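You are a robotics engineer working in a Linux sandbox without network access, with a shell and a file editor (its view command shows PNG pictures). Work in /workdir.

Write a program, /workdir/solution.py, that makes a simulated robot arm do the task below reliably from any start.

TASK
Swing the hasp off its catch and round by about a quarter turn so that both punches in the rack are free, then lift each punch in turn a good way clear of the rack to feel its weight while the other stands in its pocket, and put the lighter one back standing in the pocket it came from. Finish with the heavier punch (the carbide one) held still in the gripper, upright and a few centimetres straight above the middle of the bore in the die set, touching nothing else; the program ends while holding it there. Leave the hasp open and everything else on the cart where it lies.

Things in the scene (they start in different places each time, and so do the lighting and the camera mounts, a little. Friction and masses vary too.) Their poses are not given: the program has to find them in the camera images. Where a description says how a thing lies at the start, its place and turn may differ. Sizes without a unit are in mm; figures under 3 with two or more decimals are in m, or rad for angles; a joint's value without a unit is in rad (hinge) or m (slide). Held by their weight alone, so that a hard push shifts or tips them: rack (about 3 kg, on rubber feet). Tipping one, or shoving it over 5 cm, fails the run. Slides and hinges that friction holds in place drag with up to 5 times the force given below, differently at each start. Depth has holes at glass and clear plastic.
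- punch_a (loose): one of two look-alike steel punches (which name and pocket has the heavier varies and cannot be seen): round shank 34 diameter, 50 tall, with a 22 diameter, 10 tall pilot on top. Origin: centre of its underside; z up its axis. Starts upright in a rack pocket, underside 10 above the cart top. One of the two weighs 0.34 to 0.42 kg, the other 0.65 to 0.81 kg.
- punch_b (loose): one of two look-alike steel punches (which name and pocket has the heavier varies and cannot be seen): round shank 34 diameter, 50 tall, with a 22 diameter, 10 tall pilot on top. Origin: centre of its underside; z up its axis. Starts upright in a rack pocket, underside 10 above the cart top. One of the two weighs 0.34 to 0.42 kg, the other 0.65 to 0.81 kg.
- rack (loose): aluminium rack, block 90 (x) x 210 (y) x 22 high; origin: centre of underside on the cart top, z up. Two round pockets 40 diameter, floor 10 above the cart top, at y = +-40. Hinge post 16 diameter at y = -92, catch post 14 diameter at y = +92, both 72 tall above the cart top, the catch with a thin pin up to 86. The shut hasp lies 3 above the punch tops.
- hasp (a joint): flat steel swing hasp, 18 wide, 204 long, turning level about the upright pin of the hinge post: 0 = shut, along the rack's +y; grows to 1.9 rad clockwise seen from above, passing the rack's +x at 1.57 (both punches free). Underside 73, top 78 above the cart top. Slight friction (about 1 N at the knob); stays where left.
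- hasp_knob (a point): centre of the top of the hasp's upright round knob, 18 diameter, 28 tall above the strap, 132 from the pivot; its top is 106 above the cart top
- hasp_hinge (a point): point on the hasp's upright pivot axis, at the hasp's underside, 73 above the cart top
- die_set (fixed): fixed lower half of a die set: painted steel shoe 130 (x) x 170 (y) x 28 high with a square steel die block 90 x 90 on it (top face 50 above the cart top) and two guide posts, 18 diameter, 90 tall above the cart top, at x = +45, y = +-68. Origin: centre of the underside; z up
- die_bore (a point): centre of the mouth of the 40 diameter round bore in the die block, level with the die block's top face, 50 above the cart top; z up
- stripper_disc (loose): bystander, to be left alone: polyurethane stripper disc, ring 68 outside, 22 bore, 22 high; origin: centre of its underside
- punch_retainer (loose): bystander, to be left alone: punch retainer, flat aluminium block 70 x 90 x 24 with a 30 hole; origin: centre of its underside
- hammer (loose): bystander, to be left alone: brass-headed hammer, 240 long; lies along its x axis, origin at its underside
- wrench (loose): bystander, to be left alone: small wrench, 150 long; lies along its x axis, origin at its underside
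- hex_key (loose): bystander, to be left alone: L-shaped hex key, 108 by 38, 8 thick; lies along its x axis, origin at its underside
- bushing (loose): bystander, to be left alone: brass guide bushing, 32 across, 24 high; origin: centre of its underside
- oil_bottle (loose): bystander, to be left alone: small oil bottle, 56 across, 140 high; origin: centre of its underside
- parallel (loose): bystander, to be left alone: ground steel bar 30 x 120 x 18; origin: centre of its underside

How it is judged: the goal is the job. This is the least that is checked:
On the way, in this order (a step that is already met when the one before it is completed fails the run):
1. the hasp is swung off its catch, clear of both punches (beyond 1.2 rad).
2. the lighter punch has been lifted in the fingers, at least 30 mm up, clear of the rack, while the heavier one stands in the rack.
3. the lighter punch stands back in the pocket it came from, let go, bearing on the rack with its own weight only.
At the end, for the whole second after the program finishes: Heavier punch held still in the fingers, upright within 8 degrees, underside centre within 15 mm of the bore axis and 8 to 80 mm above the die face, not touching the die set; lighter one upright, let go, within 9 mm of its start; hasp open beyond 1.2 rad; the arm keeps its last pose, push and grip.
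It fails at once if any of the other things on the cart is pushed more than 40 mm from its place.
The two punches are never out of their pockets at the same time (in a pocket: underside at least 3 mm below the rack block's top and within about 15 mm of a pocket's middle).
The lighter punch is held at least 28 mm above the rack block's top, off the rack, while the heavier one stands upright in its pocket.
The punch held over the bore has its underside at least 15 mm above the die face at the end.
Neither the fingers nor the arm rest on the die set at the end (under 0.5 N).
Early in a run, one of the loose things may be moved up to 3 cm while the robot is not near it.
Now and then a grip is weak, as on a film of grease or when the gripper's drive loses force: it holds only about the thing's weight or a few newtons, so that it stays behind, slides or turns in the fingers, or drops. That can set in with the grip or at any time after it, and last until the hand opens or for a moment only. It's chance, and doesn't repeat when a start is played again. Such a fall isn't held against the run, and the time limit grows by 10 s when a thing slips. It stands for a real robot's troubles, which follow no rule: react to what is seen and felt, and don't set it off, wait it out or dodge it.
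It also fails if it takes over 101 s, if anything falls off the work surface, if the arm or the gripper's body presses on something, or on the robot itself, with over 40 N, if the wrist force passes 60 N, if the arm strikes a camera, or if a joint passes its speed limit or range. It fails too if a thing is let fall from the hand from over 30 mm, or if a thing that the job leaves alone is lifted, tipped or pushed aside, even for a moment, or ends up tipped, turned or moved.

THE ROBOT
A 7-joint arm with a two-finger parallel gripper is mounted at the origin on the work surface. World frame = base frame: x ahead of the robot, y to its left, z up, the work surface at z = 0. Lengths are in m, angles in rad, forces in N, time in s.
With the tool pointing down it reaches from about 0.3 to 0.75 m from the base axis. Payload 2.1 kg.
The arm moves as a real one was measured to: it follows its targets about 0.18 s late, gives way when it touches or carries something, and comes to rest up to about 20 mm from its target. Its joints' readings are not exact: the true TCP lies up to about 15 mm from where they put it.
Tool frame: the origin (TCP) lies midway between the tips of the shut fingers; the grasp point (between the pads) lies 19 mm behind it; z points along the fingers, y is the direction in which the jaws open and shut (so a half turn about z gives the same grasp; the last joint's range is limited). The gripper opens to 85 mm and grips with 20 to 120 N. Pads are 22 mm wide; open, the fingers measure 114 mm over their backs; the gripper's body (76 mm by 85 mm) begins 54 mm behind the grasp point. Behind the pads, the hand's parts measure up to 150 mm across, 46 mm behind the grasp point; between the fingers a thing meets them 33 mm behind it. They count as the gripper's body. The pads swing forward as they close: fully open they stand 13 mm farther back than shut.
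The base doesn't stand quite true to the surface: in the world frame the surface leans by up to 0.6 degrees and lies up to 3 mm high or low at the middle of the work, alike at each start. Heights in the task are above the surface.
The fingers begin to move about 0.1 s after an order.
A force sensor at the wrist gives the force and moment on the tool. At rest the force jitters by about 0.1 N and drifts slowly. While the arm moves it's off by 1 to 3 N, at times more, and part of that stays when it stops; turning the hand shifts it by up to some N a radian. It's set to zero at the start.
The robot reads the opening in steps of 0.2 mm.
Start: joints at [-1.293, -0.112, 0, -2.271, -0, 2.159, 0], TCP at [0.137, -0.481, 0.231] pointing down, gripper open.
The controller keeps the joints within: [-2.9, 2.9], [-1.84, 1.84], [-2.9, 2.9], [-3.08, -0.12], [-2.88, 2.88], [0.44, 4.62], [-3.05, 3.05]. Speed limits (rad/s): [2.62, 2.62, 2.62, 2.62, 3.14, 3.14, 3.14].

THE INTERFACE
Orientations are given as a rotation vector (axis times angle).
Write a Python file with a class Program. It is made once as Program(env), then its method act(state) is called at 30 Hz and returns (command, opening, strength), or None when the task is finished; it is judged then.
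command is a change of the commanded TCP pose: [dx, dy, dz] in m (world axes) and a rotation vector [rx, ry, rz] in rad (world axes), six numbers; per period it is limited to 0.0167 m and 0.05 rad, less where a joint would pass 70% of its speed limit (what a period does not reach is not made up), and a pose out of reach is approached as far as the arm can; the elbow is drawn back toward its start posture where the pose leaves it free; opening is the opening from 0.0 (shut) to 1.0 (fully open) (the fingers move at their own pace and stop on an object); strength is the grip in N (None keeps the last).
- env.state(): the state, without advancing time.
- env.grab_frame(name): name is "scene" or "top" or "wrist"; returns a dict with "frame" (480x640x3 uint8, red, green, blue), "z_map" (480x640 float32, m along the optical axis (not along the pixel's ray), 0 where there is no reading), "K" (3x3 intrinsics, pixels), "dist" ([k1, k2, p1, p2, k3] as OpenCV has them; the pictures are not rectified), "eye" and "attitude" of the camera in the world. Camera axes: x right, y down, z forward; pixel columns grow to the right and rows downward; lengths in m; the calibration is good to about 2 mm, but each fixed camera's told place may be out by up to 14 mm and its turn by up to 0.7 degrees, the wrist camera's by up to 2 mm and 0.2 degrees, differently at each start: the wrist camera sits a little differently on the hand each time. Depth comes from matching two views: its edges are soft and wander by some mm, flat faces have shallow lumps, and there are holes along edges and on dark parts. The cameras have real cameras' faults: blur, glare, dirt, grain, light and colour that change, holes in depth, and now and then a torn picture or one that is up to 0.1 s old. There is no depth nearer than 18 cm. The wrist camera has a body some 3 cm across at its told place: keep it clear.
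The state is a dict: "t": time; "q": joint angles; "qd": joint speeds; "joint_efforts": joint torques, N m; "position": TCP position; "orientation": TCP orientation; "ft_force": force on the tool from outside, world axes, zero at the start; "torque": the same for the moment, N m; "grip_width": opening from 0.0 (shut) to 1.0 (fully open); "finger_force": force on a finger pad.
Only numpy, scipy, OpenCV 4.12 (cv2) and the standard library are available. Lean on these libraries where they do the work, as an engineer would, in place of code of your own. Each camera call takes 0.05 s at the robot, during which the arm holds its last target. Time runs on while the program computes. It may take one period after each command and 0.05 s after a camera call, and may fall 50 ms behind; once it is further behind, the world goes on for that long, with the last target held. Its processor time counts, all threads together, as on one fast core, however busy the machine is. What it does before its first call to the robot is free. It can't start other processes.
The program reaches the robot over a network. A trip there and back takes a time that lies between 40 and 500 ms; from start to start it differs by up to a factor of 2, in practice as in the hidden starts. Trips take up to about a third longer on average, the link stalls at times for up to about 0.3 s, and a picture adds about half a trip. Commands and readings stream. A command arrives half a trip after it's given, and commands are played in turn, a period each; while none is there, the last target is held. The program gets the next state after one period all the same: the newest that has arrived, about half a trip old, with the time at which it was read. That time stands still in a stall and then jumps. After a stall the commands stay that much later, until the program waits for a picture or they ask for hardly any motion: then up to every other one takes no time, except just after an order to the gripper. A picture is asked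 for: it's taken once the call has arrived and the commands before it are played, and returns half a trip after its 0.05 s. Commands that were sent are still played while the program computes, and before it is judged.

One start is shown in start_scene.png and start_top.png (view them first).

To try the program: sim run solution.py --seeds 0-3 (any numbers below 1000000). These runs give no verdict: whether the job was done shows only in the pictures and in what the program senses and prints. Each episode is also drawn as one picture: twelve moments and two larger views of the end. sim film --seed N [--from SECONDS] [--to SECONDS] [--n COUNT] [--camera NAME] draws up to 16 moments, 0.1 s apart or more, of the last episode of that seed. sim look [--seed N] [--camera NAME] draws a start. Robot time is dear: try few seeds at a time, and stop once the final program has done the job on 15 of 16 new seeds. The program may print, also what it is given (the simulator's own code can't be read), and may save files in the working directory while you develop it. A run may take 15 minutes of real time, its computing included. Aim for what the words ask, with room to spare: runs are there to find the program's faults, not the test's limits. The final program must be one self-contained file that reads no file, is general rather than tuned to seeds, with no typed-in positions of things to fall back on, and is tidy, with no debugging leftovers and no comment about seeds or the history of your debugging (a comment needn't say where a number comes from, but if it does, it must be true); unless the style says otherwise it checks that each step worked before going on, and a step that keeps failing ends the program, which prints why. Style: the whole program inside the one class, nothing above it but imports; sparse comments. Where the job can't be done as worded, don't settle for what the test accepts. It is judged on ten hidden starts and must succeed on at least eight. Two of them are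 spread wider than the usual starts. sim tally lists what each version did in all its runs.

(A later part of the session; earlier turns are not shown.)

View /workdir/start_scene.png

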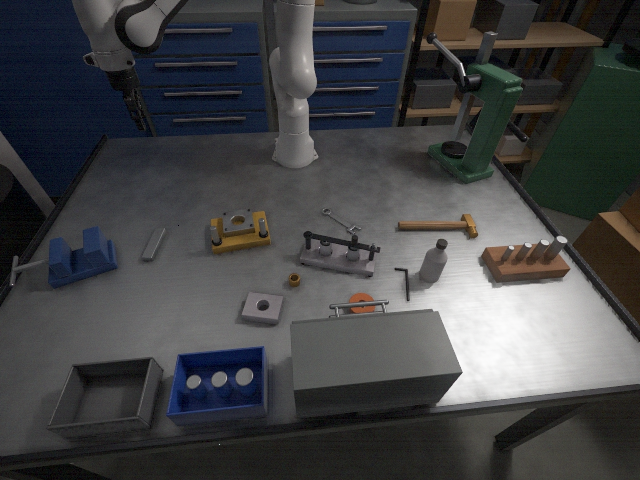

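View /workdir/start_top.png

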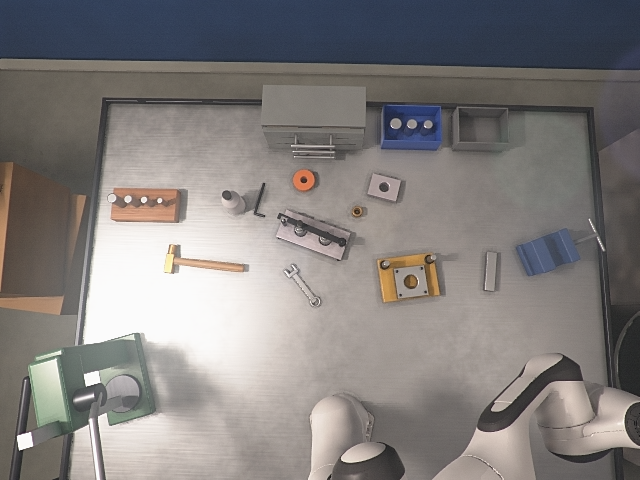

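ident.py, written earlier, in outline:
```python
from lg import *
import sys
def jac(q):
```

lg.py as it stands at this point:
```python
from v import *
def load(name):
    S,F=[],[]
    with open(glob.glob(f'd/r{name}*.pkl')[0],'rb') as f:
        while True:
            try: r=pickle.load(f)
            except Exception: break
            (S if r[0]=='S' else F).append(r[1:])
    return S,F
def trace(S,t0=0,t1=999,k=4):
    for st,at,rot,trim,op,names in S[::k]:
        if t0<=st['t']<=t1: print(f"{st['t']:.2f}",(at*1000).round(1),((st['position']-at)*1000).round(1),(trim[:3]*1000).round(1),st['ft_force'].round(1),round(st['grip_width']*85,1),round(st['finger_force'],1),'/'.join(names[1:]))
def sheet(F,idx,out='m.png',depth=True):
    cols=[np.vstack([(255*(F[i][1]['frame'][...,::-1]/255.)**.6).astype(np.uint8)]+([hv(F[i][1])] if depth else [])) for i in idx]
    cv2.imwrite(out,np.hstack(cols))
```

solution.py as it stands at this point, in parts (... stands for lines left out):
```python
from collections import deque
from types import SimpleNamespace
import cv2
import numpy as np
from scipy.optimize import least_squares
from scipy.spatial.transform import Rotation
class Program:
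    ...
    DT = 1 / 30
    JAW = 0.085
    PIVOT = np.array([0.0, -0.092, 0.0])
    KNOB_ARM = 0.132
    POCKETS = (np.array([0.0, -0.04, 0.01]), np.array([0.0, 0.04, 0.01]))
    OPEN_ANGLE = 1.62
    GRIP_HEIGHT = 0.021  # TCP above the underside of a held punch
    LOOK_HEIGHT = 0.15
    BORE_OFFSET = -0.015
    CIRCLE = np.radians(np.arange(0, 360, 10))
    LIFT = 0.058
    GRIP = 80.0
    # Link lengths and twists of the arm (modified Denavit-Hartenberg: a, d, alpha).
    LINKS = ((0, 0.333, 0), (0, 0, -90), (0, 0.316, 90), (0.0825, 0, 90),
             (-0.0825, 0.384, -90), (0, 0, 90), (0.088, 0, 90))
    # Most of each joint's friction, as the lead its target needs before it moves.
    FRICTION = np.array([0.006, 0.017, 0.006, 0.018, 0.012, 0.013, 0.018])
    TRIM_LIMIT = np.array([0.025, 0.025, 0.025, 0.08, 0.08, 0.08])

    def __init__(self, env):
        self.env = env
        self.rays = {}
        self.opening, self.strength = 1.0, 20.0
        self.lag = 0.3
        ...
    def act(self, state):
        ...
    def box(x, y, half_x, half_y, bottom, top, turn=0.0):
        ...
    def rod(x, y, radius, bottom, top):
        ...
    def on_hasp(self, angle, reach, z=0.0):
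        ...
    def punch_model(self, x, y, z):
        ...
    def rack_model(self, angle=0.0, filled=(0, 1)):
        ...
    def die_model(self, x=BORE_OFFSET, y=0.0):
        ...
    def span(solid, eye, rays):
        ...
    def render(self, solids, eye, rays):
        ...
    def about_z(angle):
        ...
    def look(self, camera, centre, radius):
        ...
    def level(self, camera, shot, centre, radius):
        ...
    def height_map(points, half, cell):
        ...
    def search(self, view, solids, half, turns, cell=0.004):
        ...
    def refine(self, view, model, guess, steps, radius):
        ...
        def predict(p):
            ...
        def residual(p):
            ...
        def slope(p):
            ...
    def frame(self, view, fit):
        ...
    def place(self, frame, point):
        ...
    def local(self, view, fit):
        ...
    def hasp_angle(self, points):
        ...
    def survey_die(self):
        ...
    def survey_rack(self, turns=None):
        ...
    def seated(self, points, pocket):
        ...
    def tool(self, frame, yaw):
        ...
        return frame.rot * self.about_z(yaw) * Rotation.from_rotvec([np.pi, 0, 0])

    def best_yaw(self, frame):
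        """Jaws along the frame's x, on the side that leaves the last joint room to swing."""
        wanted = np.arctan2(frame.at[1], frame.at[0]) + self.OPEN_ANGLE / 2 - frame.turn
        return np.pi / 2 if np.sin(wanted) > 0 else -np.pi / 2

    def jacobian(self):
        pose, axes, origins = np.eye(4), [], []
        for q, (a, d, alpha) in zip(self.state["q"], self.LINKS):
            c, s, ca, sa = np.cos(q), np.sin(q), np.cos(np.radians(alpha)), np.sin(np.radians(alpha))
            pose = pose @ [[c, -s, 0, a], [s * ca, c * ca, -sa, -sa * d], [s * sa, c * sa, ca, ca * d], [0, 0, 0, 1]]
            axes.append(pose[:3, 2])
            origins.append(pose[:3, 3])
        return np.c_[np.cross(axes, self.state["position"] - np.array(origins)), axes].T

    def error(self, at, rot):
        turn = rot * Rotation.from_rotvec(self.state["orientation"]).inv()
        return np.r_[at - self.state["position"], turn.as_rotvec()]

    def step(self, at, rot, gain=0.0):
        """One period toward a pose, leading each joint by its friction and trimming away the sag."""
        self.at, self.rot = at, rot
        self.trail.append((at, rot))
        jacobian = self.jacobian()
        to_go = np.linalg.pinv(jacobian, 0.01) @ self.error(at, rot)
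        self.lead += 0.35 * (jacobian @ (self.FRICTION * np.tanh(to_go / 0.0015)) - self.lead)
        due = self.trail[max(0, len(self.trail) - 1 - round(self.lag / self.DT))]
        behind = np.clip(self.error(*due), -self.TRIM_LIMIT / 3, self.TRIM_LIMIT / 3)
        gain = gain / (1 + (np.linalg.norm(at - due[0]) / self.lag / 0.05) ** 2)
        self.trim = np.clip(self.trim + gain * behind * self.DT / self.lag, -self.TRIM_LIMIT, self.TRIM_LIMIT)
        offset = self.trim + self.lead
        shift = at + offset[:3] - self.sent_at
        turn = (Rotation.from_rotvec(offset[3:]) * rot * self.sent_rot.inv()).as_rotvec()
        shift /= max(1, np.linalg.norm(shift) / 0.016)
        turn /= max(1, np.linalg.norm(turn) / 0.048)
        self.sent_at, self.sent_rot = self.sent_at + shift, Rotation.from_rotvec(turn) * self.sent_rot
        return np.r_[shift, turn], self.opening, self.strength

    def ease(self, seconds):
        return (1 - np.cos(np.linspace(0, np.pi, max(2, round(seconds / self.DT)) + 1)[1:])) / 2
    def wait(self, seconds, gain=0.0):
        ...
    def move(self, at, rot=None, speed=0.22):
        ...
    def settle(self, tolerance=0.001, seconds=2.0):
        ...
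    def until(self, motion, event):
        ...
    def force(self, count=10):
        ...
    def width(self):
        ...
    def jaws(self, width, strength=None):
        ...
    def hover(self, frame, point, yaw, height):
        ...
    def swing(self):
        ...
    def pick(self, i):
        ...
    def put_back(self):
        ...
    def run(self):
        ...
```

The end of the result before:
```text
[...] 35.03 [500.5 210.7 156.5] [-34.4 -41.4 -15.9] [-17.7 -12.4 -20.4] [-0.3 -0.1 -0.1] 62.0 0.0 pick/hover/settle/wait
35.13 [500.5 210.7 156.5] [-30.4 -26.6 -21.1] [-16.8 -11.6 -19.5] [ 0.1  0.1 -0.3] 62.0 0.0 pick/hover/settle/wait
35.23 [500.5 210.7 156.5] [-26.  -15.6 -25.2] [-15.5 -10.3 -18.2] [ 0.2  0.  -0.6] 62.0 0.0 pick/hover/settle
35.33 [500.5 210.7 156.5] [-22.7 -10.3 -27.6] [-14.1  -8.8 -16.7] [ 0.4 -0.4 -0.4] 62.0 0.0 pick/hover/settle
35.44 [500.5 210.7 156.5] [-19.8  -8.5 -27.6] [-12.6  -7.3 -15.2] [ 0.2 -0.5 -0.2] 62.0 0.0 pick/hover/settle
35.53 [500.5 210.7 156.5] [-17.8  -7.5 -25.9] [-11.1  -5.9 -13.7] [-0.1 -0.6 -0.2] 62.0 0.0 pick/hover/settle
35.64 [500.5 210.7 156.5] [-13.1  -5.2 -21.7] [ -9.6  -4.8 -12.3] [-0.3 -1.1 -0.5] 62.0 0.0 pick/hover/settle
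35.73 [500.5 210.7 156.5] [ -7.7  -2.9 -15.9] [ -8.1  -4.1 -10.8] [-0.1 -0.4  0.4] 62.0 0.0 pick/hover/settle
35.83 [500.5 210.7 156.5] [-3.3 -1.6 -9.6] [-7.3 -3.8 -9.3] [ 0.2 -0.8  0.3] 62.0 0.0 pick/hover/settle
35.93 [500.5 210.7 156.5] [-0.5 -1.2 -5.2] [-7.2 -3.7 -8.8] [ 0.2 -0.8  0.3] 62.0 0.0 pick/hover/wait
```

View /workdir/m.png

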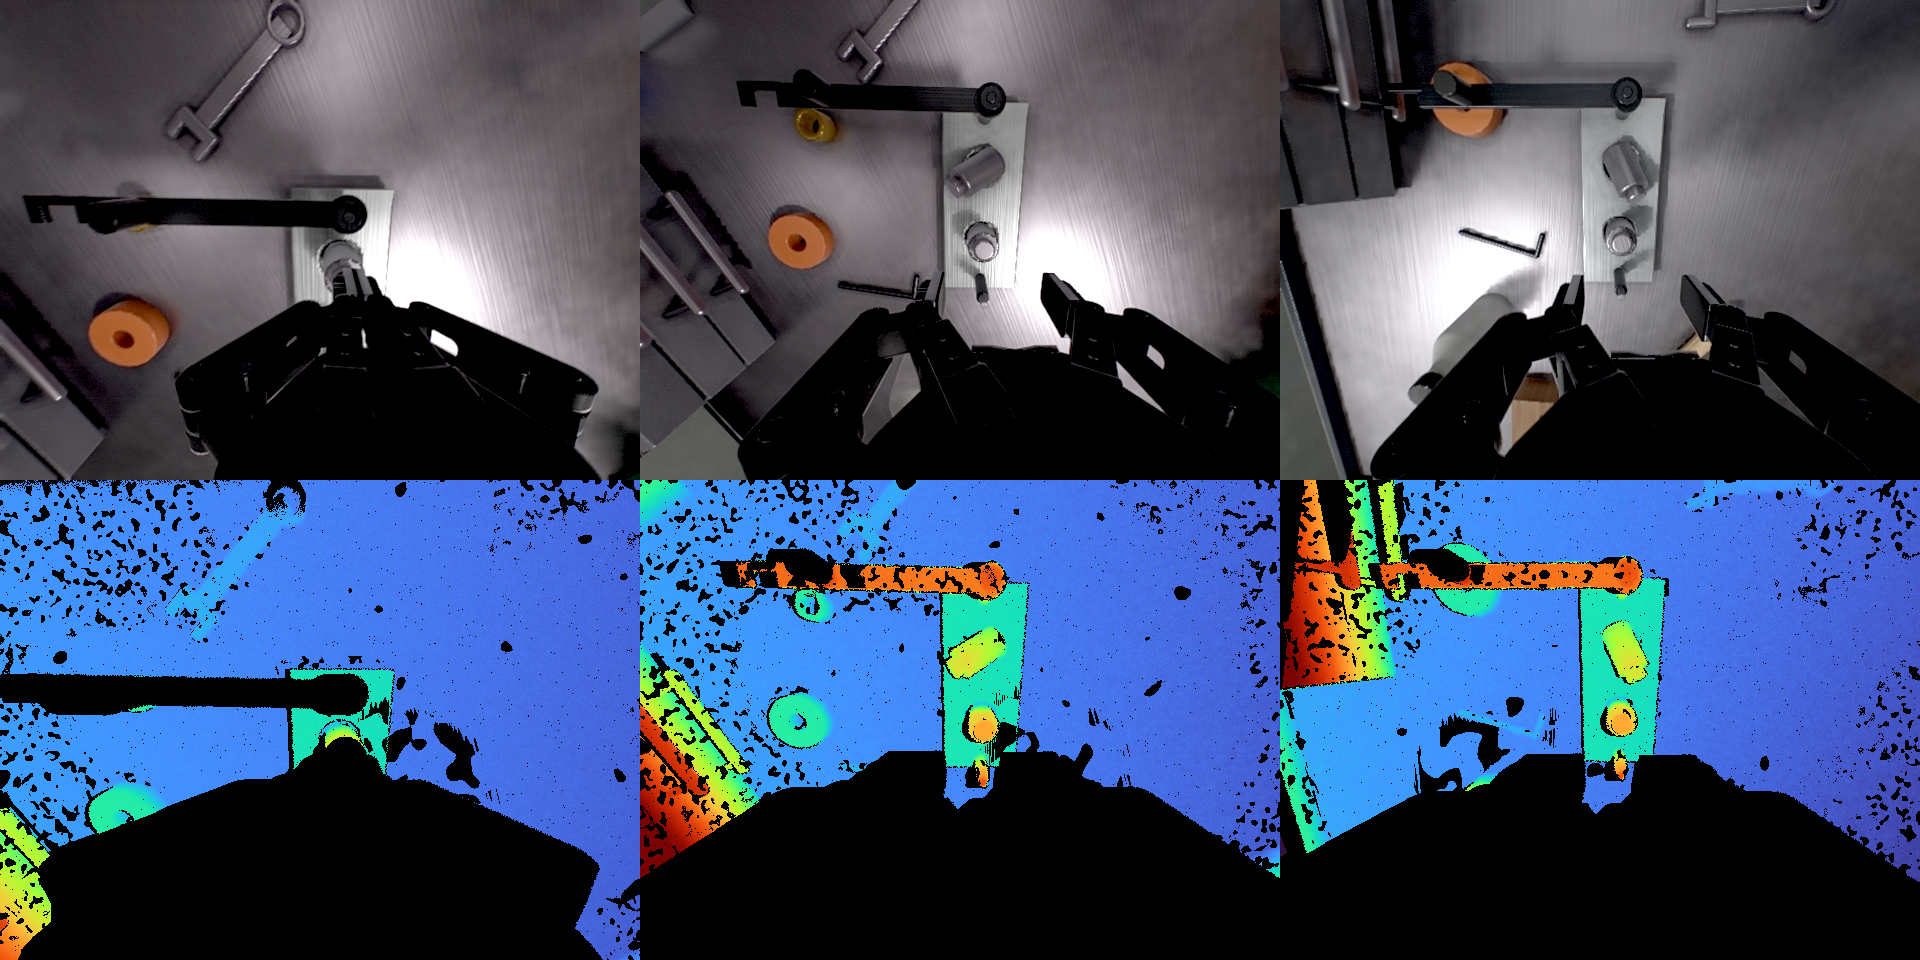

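```bash
cd /workdir; cp solution.py s_v2.py; cat > id4.py <<'E'
from ident import *
from s_v2 import Program
from scipy.optimize import least_squares
data=[]
for name in ['20993208','20993216','21238566_5205','21238566_5206']:
  S,t,q,qd,J=prep(name)
  lead=np.zeros(6);L=[]
  for s,j in zip(S,J):
    if name[1]=='1':
        e=np.r_[s[1]-s[0]['position'],(R.from_rotvec(s[2])*R.from_rotvec(s[0]['orientation']).inv()).as_rotvec()]
        lead=lead+.35*(j@(Program.FRICTION*np.tanh(np.linalg.pinv(j,.01)@e/.0015))-lead)
    L.append(lead+s[3])
  L=np.array(L)
  cp=np.array([s[1] for s in S])+L[:,:3];cr=R.from_rotvec(L[:,3:])*R.from_rotvec([s[2] for s in S])
  p=np.array([s[0]['position'] for s in S]);r=R.from_rotvec([s[0]['orientation'] for s in S])
  qc=q+np.einsum('nij,nj->ni',np.linalg.pinv(J),np.c_[cp-p,(cr*r.inv()).as_rotvec()])
  W=np.array([np.r_[0,0,s[0]['ft_force'][2],0,0,0] for s in S]);W=cv2.GaussianBlur(W,(1,9),2);tau=np.einsum('nij,ni->nj',J,W)
  m=(t>21)&(t<43); t,q,qc,tau=t[m],q[m],qc[m],tau[m]
  t=np.maximum.accumulate(t)+np.arange(len(t))*1e-6
  T=np.arange(t[0],t[-1],1/120)
  for j in (0,1,2,3,4,5,6):
    Q=np.interp(T,t,q[:,j]);TA=np.interp(T,t,tau[:,j])
    def sim(x):
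        f,a,c,dl,k,b=x
        U=(np.interp(T-dl,t,qc[:,j])+k*TA+b).tolist();y=Q[0];v=0;o=[];h=1/120;a=max(a,.003)
        for u in U:
            v=(v+h*(u-y)/a); fr=h*f/a
            v=0 if abs(v)<fr else v-fr*(1 if v>0 else -1)
            v/=1+h*c/a; y+=h*v;o.append(y)
        return np.array(o)-Q
    r_=least_squares(sim,[.015,.015,.17,.14,.003,0],x_scale=[.01,.01,.1,.1,.003,.01],diff_step=.02,loss='soft_l1',f_scale=.002)
    print(name,j+1,r_.x,np.abs(sim(r_.x)).mean().round(4))
E
python3 id4.py
```

```text
20993208 1 [0.0147 0.0124 0.0844 0.2158 0.003  0.0146] 0.0049
20993208 2 [0.0218 0.0125 0.1153 0.2054 0.0051 0.0081] 0.0034
20993208 3 [ 0.0018 -0.0035  0.2487  0.1945  0.0041 -0.0043] 0.0043
20993208 4 [ 0.0224  0.0045  0.2392  0.1058  0.0026 -0.003 ] 0.0062
20993208 5 [ 0.0215  0.1297  0.2415 -0.2976 -1.247   0.0149] 0.0005
20993208 6 [ 0.0191  0.0111  0.1242  0.2382 -0.0127  0.0061] 0.0037
20993208 7 [ 0.0246  0.0152  0.1504  0.19    0.003  -0.0011] 0.0009
20993216 1 [ 0.0083  0.0165  0.0651  0.1918  0.003  -0.0005] 0.0022
20993216 2 [0.0189 0.0088 0.1196 0.2418 0.0044 0.0106] 0.0064
20993216 3 [ 0.0135  0.0029  0.0482  0.2596  0.0029 -0.0049] 0.0022
20993216 4 [ 0.0118 -0.0025  0.3741  0.3082 -0.0003 -0.0026] 0.0046
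20993216 5 [ 0.0172 -0.7642  0.7208 -0.0763 -0.7066  0.0089] 0.0015
20993216 6 [ 0.0205  0.0134  0.1252  0.2067 -0.0174 -0.0005] 0.0031
20993216 7 [ 0.0339  0.0244  0.0553  0.1508  0.003  -0.0063] 0.002
21238566_5205 1 [ 0.005  -0.0128  0.0651  0.2241  0.003   0.0044] 0.0048
21238566_5205 2 [ 0.0175 -0.0005  0.0882  0.2168  0.0049  0.0069] 0.0059
21238566_5205 3 [ 0.0069  0.0023  0.0068  0.181  -0.0209 -0.0032] 0.0038
21238566_5205 4 [ 0.0276  0.0062  0.035   0.1573 -0.0038 -0.0011] 0.0055
21238566_5205 5 [ 0.0175  0.0029 -0.0081  0.1487 -0.0014  0.006 ] 0.0017
21238566_5205 6 [ 0.0185  0.015   0.1135  0.1829 -0.0014  0.0034] 0.0059
21238566_5205 7 [ 0.0243  0.0122  0.1236  0.1645  0.003  -0.0027] 0.0008
21238566_5206 1 [0.0091 0.031  0.1177 0.1569 0.003  0.0031] 0.0035
21238566_5206 2 [0.0229 0.0126 0.1214 0.2495 0.0051 0.0114] 0.006
21238566_5206 3 [ 0.0091 -0.0011 -0.0172  0.3403  0.0031 -0.0009] 0.0035
21238566_5206 4 [ 0.0194 -0.0001  0.0789  0.2703 -0.0022 -0.0007] 0.006
21238566_5206 5 [ 0.0179 -0.0042  1.0105 -0.0031 -0.3698  0.008 ] 0.0018
21238566_5206 6 [ 0.0172  0.0141  0.1429  0.2161 -0.0128 -0.0008] 0.0048
21238566_5206 7 [ 0.0271  0.0384  0.0894  0.1181  0.003  -0.0115] 0.003
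```

```bash
cd /workdir; cat > id5.py <<'E'
from ident import *
from s_v2 import Program
D=[]
for name in ['20993208','20993216','21238566_5205','21238566_5206','21238632_5204']:
  S,t,q,qd,J=prep(name)
  lead=np.zeros(6);L=[]
  for s,j in zip(S,J):
    if name[1]=='1':
        e=np.r_[s[1]-s[0]['position'],(R.from_rotvec(s[2])*R.from_rotvec(s[0]['orientation']).inv()).as_rotvec()]
        lead=lead+.35*(j@(Program.FRICTION*np.tanh(np.linalg.pinv(j,.01)@e/.0015))-lead)
    L.append(lead+s[3])
  L=np.array(L)
  cp=np.array([s[1] for s in S])+L[:,:3];cr=R.from_rotvec(L[:,3:])*R.from_rotvec([s[2] for s in S])
  p=np.array([s[0]['position'] for s in S]);r=R.from_rotvec([s[0]['orientation'] for s in S])
  ok=~(np.convolve(np.diff(t,prepend=0)>.07,np.ones(15))[:len(t)]>0)&(t>10)&np.array([abs(s[0]['ft_force'][:2]).max()<2.5 and s[0]['ft_force'][2]<1.5 for s in S])
  D.append((cp,cr,p,r,J,qd,ok,np.array([s[0]['ft_force'] for s in S])*[0,0,1]))
Kq=np.array([40,30,50,25,35,25,10.]);Kd=np.array([4,6,5,5,3,2,1.])
for off,kx in ((0,400),(.1734,400),(.1734,750),(.1734,0)):
 for lag in (3,5):
  X=[]
  for cp,cr,p,r,J,qd,ok,F in D:
    idx=np.maximum(np.arange(len(p))-lag,0)
    E=np.einsum('nij,nj->ni',np.linalg.pinv(J),np.c_[cp[idx]-p,(cr[idx]*r.inv()).as_rotvec()])
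    Jf=J.copy();Jf[:,:3]+=np.cross(J[:,3:].transpose(0,2,1),(-off*r.as_matrix()[:,:,2])[:,None]).transpose(0,2,1)
    K=np.einsum('nij,i,nik->njk',Jf,[kx,kx,kx,15,15,15],Jf)+np.diag(Kq)
    B=np.einsum('nij,i,nik->njk',Jf,[37,37,37,2,2,2],Jf)+np.diag(Kd)
    tau=np.einsum('njk,nk->nj',K,E)+np.einsum('nij,ni->nj',J[:,:3],cv2.GaussianBlur(F,(1,9),2))
    qdd=np.gradient(cv2.GaussianBlur(qd,(1,5),1),axis=0)*30
    m=ok&(abs(qd).max(1)<.2)
    X.append(np.stack([tau,np.einsum('njk,nk->nj',B,qd),qd,np.einsum('njk,nk->nj',K,qdd),np.einsum('njk,nk->nj',K,qd)])[:,m])
  tau,b,qd,qdd,kv=np.concatenate(X,1)
  print(off,kx,lag)
  for j in range(7):
    m=abs(qd[:,j])>.012
    A=np.c_[np.sign(qd[:,j]),b[:,j],kv[:,j],qdd[:,j],np.ones(len(b))][m];c=np.linalg.lstsq(A,tau[m,j],rcond=None)[0]
    print('   ',j+1,m.sum(),c,(np.median(abs(tau[m,j]-A@c))/c[0]).round(3))
E
python3 id5.py
```

```text
0 400 3
    1 1233 [-0.0293 -0.8327  0.2554  0.0261  0.1051] -13.058
    2 1571 [ 0.8324  2.6448 -0.1266  0.0255 -2.0076] 1.009
    3 1217 [ 0.0479 -6.1344  0.7507  0.0251 -0.1871] 15.678
    4 1371 [ 0.9896  5.5384 -0.4393  0.022   1.3652] 0.706
    5 540 [ 0.6531  4.282  -0.2435  0.0212 -0.1839] 0.458
    6 1438 [ 0.8173 -8.1148  0.9479  0.0156  0.5627] 0.485
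    7 579 [ 0.3945  2.1559  0.111   0.0418 -0.055 ] 0.382
0 400 5
    1 1233 [ 0.078   2.5644 -0.0916  0.017   0.0256] 3.815
    2 1571 [ 1.0115 -0.392   0.1812  0.0159 -1.876 ] 0.459
    3 1217 [ 0.0651 -2.9902  0.438   0.0165 -0.2192] 10.118
    4 1371 [ 1.1527  3.4178 -0.2217  0.0133  1.4474] 0.441
    5 540 [ 0.6498  2.509  -0.1017  0.0118 -0.1788] 0.429
    6 1438 [ 0.8183 -5.4291  0.6755  0.0084  0.5453] 0.377
    7 579 [ 0.4335  3.2775 -0.1168  0.0277 -0.0437] 0.277
0.1734 400 3
    1 1233 [ 0.1358 -1.1557  0.2797  0.0254  0.2267] 3.3
    2 1571 [ 1.1059  4.4111 -0.3268  0.026  -1.6946] 0.751
    3 1217 [ -0.0949 -10.9518   1.2306   0.0257  -0.0749] -5.894
    4 1371 [1.0284 1.093  0.0086 0.0222 0.8927] 0.51
    5 540 [ 0.62    6.3204 -0.472   0.0169 -0.1991] 0.393
    6 1438 [ 0.6185 -1.827   0.3187  0.0138  0.1944] 0.213
    7 579 [ 0.3945  2.1559  0.111   0.0418 -0.055 ] 0.382
0.1734 400 5
    1 1233 [ 0.2424  3.2524 -0.1664  0.0162  0.1532] 1.39
    2 1571 [ 1.2347  1.3843 -0.0166  0.0167 -1.5509] 0.311
    3 1217 [-0.0786 -6.3541  0.772   0.0169 -0.1022] -6.576
    4 1371 [1.0831 0.5293 0.0674 0.0136 0.9447] 0.235
    5 540 [ 0.6359  5.5907 -0.4447  0.0073 -0.1942] 0.353
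    6 1438 [ 0.6235 -0.1813  0.1384  0.007   0.1792] 0.158
    7 579 [ 0.4335  3.2775 -0.1168  0.0277 -0.0437] 0.277
0.1734 750 3
    1 1233 [ 0.4038 -0.5942  0.2019  0.0258  0.3158] 1.624
    2 1571 [ 2.0668  2.3292  0.0051  0.026  -3.7257] 0.909
    3 1217 [ 0.3176 -7.5027  0.5932  0.0259  0.0131] 1.828
    4 1371 [ 1.5634 -0.0228  0.1377  0.0227  2.2   ] 0.694
    5 540 [ 0.5806  3.8414 -0.2013  0.0134 -0.1997] 0.472
    6 1438 [ 0.6307 -0.7114  0.1969  0.0178  0.5627] 0.431
    7 579 [ 0.3945  2.1559  0.111   0.0418 -0.055 ] 0.382
0.1734 750 5
    1 1233 [ 0.6397 -1.4213  0.2248  0.0167  0.1639] 0.782
    2 1571 [ 2.2147 -0.4378  0.1641  0.0168 -3.5082] 0.506
    3 1217 [ 0.2857 -6.0343  0.4955  0.0172 -0.0462] 1.612
    4 1371 [1.5955 0.0885 0.1288 0.014  2.2704] 0.558
    5 540 [ 0.5954  2.8718 -0.1515  0.0045 -0.1954] 0.409
    6 1438 [ 0.6356 -0.9155  0.2051  0.0098  0.5336] 0.334
    7 579 [ 0.4335  3.2775 -0.1168  0.0277 -0.0437] 0.277
0.1734 0 3
    1 1233 [0.0051 0.2608 0.0225 0.022  0.1092] 45.944
    2 1571 [ 0.2761 -0.8028  0.5467  0.0195  0.6592] 3.865
    3 1217 [ 0.0856  0.2201  0.0562  0.0278 -0.0886] 5.029
    4 1371 [ 0.5229 -0.4613  0.2551  0.0191 -0.6104] 1.498
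    5 540 [ 0.5316 -0.6189  0.239   0.0171 -0.1907] 0.494
    6 1438 [ 0.5994 -0.7891  0.2144  0.0118 -0.2165] 0.455
    7 579 [ 0.3945  2.1559  0.111   0.0418 -0.055 ] 0.382
0.1734 0 5
    1 1233 [0.0725 0.2492 0.0002 0.0139 0.0866] 2.973
    2 1571 [ 0.2303 -0.7638  0.5169  0.0111  0.6989] 4.559
    3 1217 [ 0.0991  0.1949  0.0492  0.0189 -0.0977] 3.946
    4 1371 [ 0.5409 -0.3329  0.1946  0.0115 -0.574 ] 1.372
    5 540 [ 0.5614 -0.2905  0.1554  0.0079 -0.1865] 0.409
    6 1438 [ 0.6075 -0.5524  0.1589  0.0065 -0.2184] 0.382
    7 579 [ 0.4335  3.2775 -0.1168  0.0277 -0.0437] 0.277
```

```bash
cd /workdir; python3 - <<'E'
s=open('solution.py').read()
a=s.index("    # Most of each joint");b=s.index("    TRIM_LIMIT =")
s=s[:a]+'''    # The arm's give and joint friction, estimated from its recorded motion.
    JOINT_STIFFNESS = np.diag([40.0, 30, 50, 25, 35, 25, 10])
    FLANGE_STIFFNESS = np.diag([400.0, 400, 400, 15, 15, 15])
    FRICTION = np.array([0.5, 1.0, 0.4, 0.9, 0.5, 0.5, 0.33])
    W = 0.002
    G = 1.0
'''+s[b:]
s=s.replace("def jacobian(self):",'def jacobians(self):\n        """Jacobians of the TCP and of the flange."""')
s=s.replace('''        return np.c_[np.cross(axes, self.state["position"] - np.array(origins)), axes].T
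''','''        return [np.c_[np.cross(axes, point - np.array(origins)), axes].T
                for point in (self.state["position"], origins[6] + 0.107 * axes[6])]
''')
a=s.index("    def step(");b=s.index("        offset = self.trim")
s=s[:a]+'''    def step(self, at, rot, gain=0.0):
        """One period toward a pose: friction and load are fed forward, the rest is trimmed away slowly."""
        advance = np.r_[at - self.at, (rot * self.rot.inv()).as_rotvec()]
        self.at, self.rot = at, rot
        self.trail.append((at, rot))
        due = self.trail[max(0, len(self.trail) - 1 - round(self.lag / self.DT))]
        behind = np.clip(self.error(*due), -self.TRIM_LIMIT / 3, self.TRIM_LIMIT / 3)
        gain = self.G * gain / (1 + (np.linalg.norm(at - due[0]) / self.lag / 0.05) ** 2)
        nudge = gain * behind * self.DT / self.lag
        self.trim = np.clip(self.trim + nudge, -self.TRIM_LIMIT, self.TRIM_LIMIT)
        tcp, flange = self.jacobians()
        self.heading = np.clip(self.heading + np.linalg.pinv(tcp, 0.01) @ (advance + nudge) / self.W, -1, 1)
        stiffness = flange.T @ self.FLANGE_STIFFNESS @ flange + self.JOINT_STIFFNESS
        torque = self.FRICTION * self.heading + tcp[2] * self.load
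        self.lead += 0.4 * (tcp @ np.linalg.solve(stiffness, torque) - self.lead)
'''+s[b:]
open('solution.py','w').write(s)
E
cat > asim.py <<'E'
from ident import *
from collections import deque
from solution import Program
Kq=np.array([40,30,50,25,35,25,10.]);Kd=np.array([4,6,5,5,3,2,1.]);Q0=np.array([-1.293,-.112,0,-2.271,0,2.159,0])
def kin(q):
    Z,O,T=jac(q);p=T[:3,3]+.2804*T[:3,2];fl=T[:3,3]+.107*T[:3,2]
    return p,T[:3,:3],np.c_[np.cross(Z,p-O),Z].T,np.c_[np.cross(Z,fl-O),Z].T,Z,O
def run(cfg,fs=1.,delay=5,q=[.1,.25,.25,-2.05,-.1,2.3,-1.2],verbose=False):
    f=np.array([.7,1.25,.6,1.1,.63,.62,.43])*fs
    P=Program(None);[setattr(P,k,v) for k,v in cfg.items()]
    q=np.array(q);qc=q.copy();v=np.zeros(7);p,Rm,*_=kin(q);_,R0,*_=kin(q)
    P.at=P.sent_at=p.copy();P.rot=P.sent_rot=R.from_matrix(Rm);P.trim=np.zeros(6);P.lead=np.zeros(6);P.trail=deque(maxlen=40);P.heading=np.zeros(7);P.load=0;P.lag=delay/30+.13
    env={'w':0};out=[];t=[0]
    def job():
        h=p0+[.03,.03,-.1]
        def rep(n): out.append(np.r_[t[0],np.linalg.norm(P.error(P.at,P.rot)[:3])*1000,env.pop('m',0)]);t[0]=0
        yield from P.move(p0+[.03,.03,0]);yield from P.settle(.004,.7);env['m']=0;rep(0)
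        yield from P.move(h,None,.1);yield from P.settle();rep(1)
        yield from P.wait(.7);env['w']=7;P.load=5.5
        yield from P.move(h+[0,0,.058],None,.06);yield from P.settle(.003,1);yield from P.wait(.5);rep(2);P.load=7
        yield from P.move(h+[0,0,.02],None,.06);yield from P.settle();rep(3)
        for i in range(30): yield P.step(P.at-[0,0,.02/30],P.rot,.4*np.array([1,1,0,1,1,1]))
        rep(4)
    p0=p.copy();P.job=job();buf=deque([np.zeros(6)]*delay)
    while True:
        p,Rm,J,Jf,Z,O=kin(q)
        a=P.act(dict(t=0,q=q,position=p,orientation=R.from_matrix(Rm).as_rotvec(),ft_force=np.zeros(3)))
        if a is None: return np.array(out)
        t[0]+=1/30;env['m']=max(env.get('m',0),np.linalg.norm((p-P.at)[:2])*1000)
        buf.append(a[0]);d=buf.popleft();Jc=kin(qc)[2];Ji=np.linalg.pinv(Jc);qc=qc+Ji@d+.003*(np.eye(7)-Ji@Jc)@(Q0-qc)
        K=Jf.T@np.diag([400,400,400,15,15,15])@Jf+np.diag(Kq);B=Jf.T@np.diag([37,37,37,2,2,2])@Jf+np.diag(Kd)
        M=np.eye(7)*.12+3.5*Jf[:3].T@Jf[:3]
        Je=(np.cross(Z,O[3]-O)*(np.arange(7)<3)[:,None]).T;M+=5*Je.T@Je
        for k in range(4):
            h=1/120;A=M+h*B;b=M@v+h*(K@(qc-q)-J[2]*env['w'])
            for it in range(12):
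                for j in range(7):
                    r=b[j]-A[j]@v+A[j,j]*v[j];v[j]=np.sign(r)*max(abs(r)-h*f[j],0)/A[j,j]
            q=q+h*v
def one(x):
    cfg,n=x;o=np.array([run(cfg,fs,dl) for fs,dl in ((1,5),(.8,5),(1.25,5),(1,9))])
    return f"{n} time {o[:,:,0].sum(1).round(1)} err {o[:,[1,3],1].max(1).round(1)} wander down {o[:,1,2].round(1)} lift {o[:,2,2].round(1)} back {o[:,3,2].round(1)} insert {o[:,4,2].round(1)}"
if __name__=='__main__':
    from multiprocessing import Pool
    F=Program.FRICTION
    C=[(dict(FRICTION=F*a,W=w,G=g),(a,w,g)) for a,w,g in [(0,.002,1),(.7,.002,1),(1,.002,1),(1,.001,1),(1,.004,1),(1,.002,.6),(1,.001,.6),(1,.001,.3),(1,.0005,.3),(1.15,.001,.5),(1,.004,.6),(.8,.001,.6)]]
    for r in Pool(4).map(one,C): print(r)
E
OMP_NUM_THREADS=1 python3 asim.py
```

```text
(0, 0.002, 1) time [ 9.9 10.  10.9 11.8] err [0.8 0.8 1.1 1.5] wander down [4.6 3.6 5.6 5.4] lift [5.5 6.2 6.1 6. ] back [5.4 4.8 8.  5.8] insert [1.6 0.8 1.  1.5]
(0.7, 0.002, 1) time [8.3 7.3 9.8 9.3] err [0.9 0.7 0.7 0.9] wander down [1.4 1.6 2.9 1.7] lift [5.9 5.4 8.3 7.2] back [1.7 1.  4.5 1.7] insert [0.8 1.1 0.7 0.6]
(1, 0.002, 1) time [ 8.8 10.7  8.2  9.8] err [0.7 1.5 0.7 1.6] wander down [1.9 2.6 1.6 1.8] lift [6.1 5.3 6.8 7.4] back [2.1 2.3 2.6 2.7] insert [2.8 1.  1.  2. ]
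(1, 0.001, 1) time [ 7.3 10.7  8.4  9.7] err [0.7 2.1 0.8 2.1] wander down [1.9 3.  1.6 1.8] lift [6.4 5.9 7.  8. ] back [1.5 2.6 3.  2.8] insert [2.2 1.7 0.9 1.9]
(1, 0.004, 1) time [ 7.3  9.4  9.1 10.2] err [0.9 2.3 0.9 0.7] wander down [1.7 1.9 1.7 1.7] lift [5.1 4.5 8.6 6.4] back [1.3 1.9 2.5 3.5] insert [1.2 1.2 1.6 1.6]
(1, 0.002, 0.6) time [ 7.3  9.5  8.9 10.3] err [0.7 1.  0.9 2.3] wander down [1.6 1.9 1.8 1.9] lift [5.1 4.3 6.  6.6] back [1.6 1.3 2.2 3. ] insert [0.7 1.1 1.  1.5]
(1, 0.001, 0.6) time [8.8 9.9 8.7 9.8] err [1.2 0.7 0.4 0.6] wander down [2.  2.  1.8 1.9] lift [5.2 5.  7.1 7. ] back [1.4 2.1 2.4 2.5] insert [1.1 0.9 1.  1.5]
(1, 0.001, 0.3) time [7.9 8.9 9.4 8.5] err [1.  0.8 1.2 0.9] wander down [2.  2.2 2.1 2.2] lift [4.5 4.  5.8 6. ] back [1.7 2.  2.6 3. ] insert [1.1 1.3 1.2 0.8]
(1, 0.0005, 0.3) time [ 8.5  8.5 11.2 10. ] err [1.  0.5 2.1 0.5] wander down [2.  2.2 2.1 2.2] lift [4.6 4.6 4.8 7.7] back [1.3 1.4 2.3 2.3] insert [0.9 1.1 1.7 1.7]
(1.15, 0.001, 0.5) time [ 7.6 10.7  7.5 11.1] err [1.  1.  0.7 1.6] wander down [1.7 2.6 1.6 2.4] lift [5.1 6.9 6.7 6.7] back [1.4 1.5 1.9 2.1] insert [0.8 1.2 2.6 1.9]
(1, 0.004, 0.6) time [ 7.7  7.6  8.7 10.8] err [1.  0.9 1.  1.8] wander down [1.6 1.9 2.  2. ] lift [4.8 5.5 5.3 6.3] back [1.9 2.3 2.9 2.8] insert [1.3 1.1 1.6 1.3]
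(0.8, 0.001, 0.6) time [ 7.5  7.4  8.9 10. ] err [0.8 0.7 0.8 0.8] wander down [1.5 1.8 3.  1.9] lift [6.1 3.1 6.6 7.2] back [1.  1.  2.8 1.6] insert [1.3 0.6 0.9 1.1]
```

```bash
cd /workdir; python3 -c "
from lg import *
for n in ['20993216','21238566_5205','21238566_5206','21238632_5204']:
  S,F=load(n);print(n);last=None
  for s in S:
    k=(round(s[0]['grip_width']*85,1),round(s[0]['finger_force']/8)*8)
    if k!=last and k[1]>0: print('  ',round(s[0]['t'],2),k,s[0]['ft_force'].round(1),s[5][1:])
    last=k
"
```

```text
20993216
   13.8 (17.1, 24) [-1.9  1.   7. ] ['swing', 'jaws']
   26.18 (32.0, 72) [-4.   2.6 16.4] ['pick', 'jaws', 'wait']
   26.21 (31.7, 80) [ 0.4 -0.2 -1.7] ['pick', 'jaws', 'wait']
   34.33 (32.4, 48) [-0.9  0.2 -1.7] ['put_back', 'jaws', 'wait']
   41.99 (32.2, 72) [-4.1  2.5  9.3] ['pick', 'jaws']
   42.02 (31.7, 80) [-0.6  0.3 -5.2] ['pick', 'jaws']
21238566_5205
   25.3 (39.1, 8) [-11.8   4.4   6.6] ['pick', 'jaws']
   25.34 (33.5, 64) [-3.5  2.7 -4.3] ['pick', 'jaws']
   25.38 (32.8, 80) [-2.9  3.9 -2.3] ['pick', 'jaws']
   31.06 (33.5, 56) [ 1.6  1.6 -2.8] ['put_back', 'jaws', 'wait']
   38.77 (46.4, 8) [-3.7  3.5  5.1] ['pick', 'jaws']
   38.83 (36.5, 8) [-12.6   5.6  12.8] ['pick', 'jaws']
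   38.87 (32.0, 48) [-1.5  2.4 -4.8] ['pick', 'jaws']
   38.9 (31.1, 80) [-1.2  3.  -4.4] ['pick', 'jaws']
21238566_5206
   25.82 (31.7, 80) [ 1.6 -1.5 -0.9] ['pick', 'jaws']
   30.83 (31.7, 88) [-4.8  0.2 31.4] ['put_back', 'settle']
   30.98 (31.7, 80) [-0.  -1.9  2.9] ['put_back', 'settle']
   33.67 (33.0, 24) [-1.7 -0.5 -0.2] ['put_back', 'jaws', 'wait']
   34.04 (62.0, 8) [-3.7  0.7  8.2] ['put_back', 'move']
   34.34 (62.0, 8) [ 0.1 -1.2  8.5] ['put_back', 'move']
   40.28 (31.5, 80) [ 0.6 -1.8 -7.1] ['pick', 'jaws']
21238632_5204
   23.61 (32.8, 32) [-3.5 -1.2 18.6] ['pick', 'jaws']
   23.64 (31.7, 80) [ 1.8  0.3 -5. ] ['pick', 'jaws']
   30.09 (33.3, 16) [-0.6 -1.1 -5.5] ['put_back', 'jaws', 'wait']
   37.62 (52.7, 8) [-8.4 -1.9  8.4] ['pick', 'jaws', 'wait']
   37.75 (33.0, 40) [-0.7 -0.4  3. ] ['pick', 'jaws']
   37.78 (31.3, 80) [ 0.5 -0.4  4.2] ['pick', 'jaws']
   45.23 (32.0, 64) [-0.4 -1.   4.8] ['put_back', 'jaws', 'wait']
   52.71 (42.8, 16) [-2.9 -1.2 -4.4] ['pick', 'jaws']
   52.74 (38.0, 24) [-1.2 -1.5 -2.5] ['pick', 'jaws']
   52.77 (33.7, 80) [ 0.8  0.5 -8.3] ['pick', 'jaws']
   52.81 (33.7, 72) [-3.4  0.6 -5.1] ['pick', 'jaws']
```

```bash
cd /workdir; python3 -c "
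from lg import *
from solution import Program
S,F=load('21238599_5209')
t=np.array([s[0]['t'] for s in S]);g=lambda a,b,k:np.mean([s[0][k] for s in S if a<s[0]['t']<b],0)
for a,b in((29.4,29.7),(31.2,31.6),(32.4,32.7)): print(g(a,b,'ft_force')-g(27,28.5,'ft_force'),g(a,b,'torque')-g(27,28.5,'torque'))
S,F=load('20993208')
print(g(32.7,33.1,'ft_force')-g(31,32,'ft_force'),g(32.7,33.1,'torque')-g(31,32,'torque'))
print(np.std([s[0]['torque'] for s in S if 31<s[0]['t']<32.2],0))
for n in ['20993208','20993216','21238566_5205','21238566_5206','21238632_5204','21238599_5209']:
  S,F=load(n);P=Program(None);v=P.level('top',F[0][1],np.array([.45,0]),.45)
  for m in (P.rack_model(),P.die_model()):
    r,c=P.search(v,m,.5,P.CIRCLE);p=v.points;v.points=p[np.hypot(*(p[:,:2]-r[:2]).T)>.13];print(r,c,'next',P.search(v,m,.5,P.CIRCLE));v.points=p
"
```

```text
[-7.4489 -2.9353 14.588 ] [-0.7715  2.0182  0.0222]
[12.6046  3.1129 14.971 ] [ 0.8869 -3.6026 -0.0028]
[15.8984  2.4853 27.433 ] [ 0.6858 -4.5816 -0.0198]
[-3.8854 -1.5862  6.2935] [-0.4424  1.0946 -0.0081]
[0.0289 0.1026 0.0032]
[0.048  0.292  0.1745] 0.031601217 next (array([-0.056 , -0.268 ,  3.6652]), np.float32(0.16719954))
[-0.056 -0.264  0.   ] 0.023847671 next (array([0.056, 0.272, 0.   ]), np.float32(0.18259832))
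[-0.012  -0.212   2.9671] 0.02567501 next (array([0.016 , 0.144 , 2.2689]), np.float32(0.1526931))
[0.012  0.14   5.9341] 0.021550028 next (array([-0.02 , -0.232,  2.618]), np.float32(0.19567715))
[ 0.144  -0.212   2.9671] 0.054325115 next (array([0.132 , 0.292 , 2.2689]), np.float32(0.15888405))
[0.128  0.288  6.1087] 0.020119509 next (array([ 0.144 , -0.232 ,  5.9341]), np.float32(0.19419491))
[ 0.02   -0.124   0.1745] 0.026830966 next (array([0.088 , 0.228 , 2.4435]), np.float32(0.14846598))
[0.084  0.224  6.1087] 0.023545507 next (array([ 0.024 , -0.144 ,  6.1087]), np.float32(0.20696238))
[0.104 0.212 0.   ] 0.042742968 next (array([ 0.04  , -0.216 ,  3.4907]), np.float32(0.14795706))
[ 0.04   -0.208   6.1087] 0.019668583 next (array([0.108 , 0.196 , 6.1087]), np.float32(0.18435499))
[0.032  0.18   5.7596] 0.039167088 next (array([ 0.06  , -0.272 ,  2.2689]), np.float32(0.15815894))
[ 0.056  -0.272   5.9341] 0.019415474 next (array([0.02  , 0.164 , 5.5851]), np.float32(0.20004249))
```

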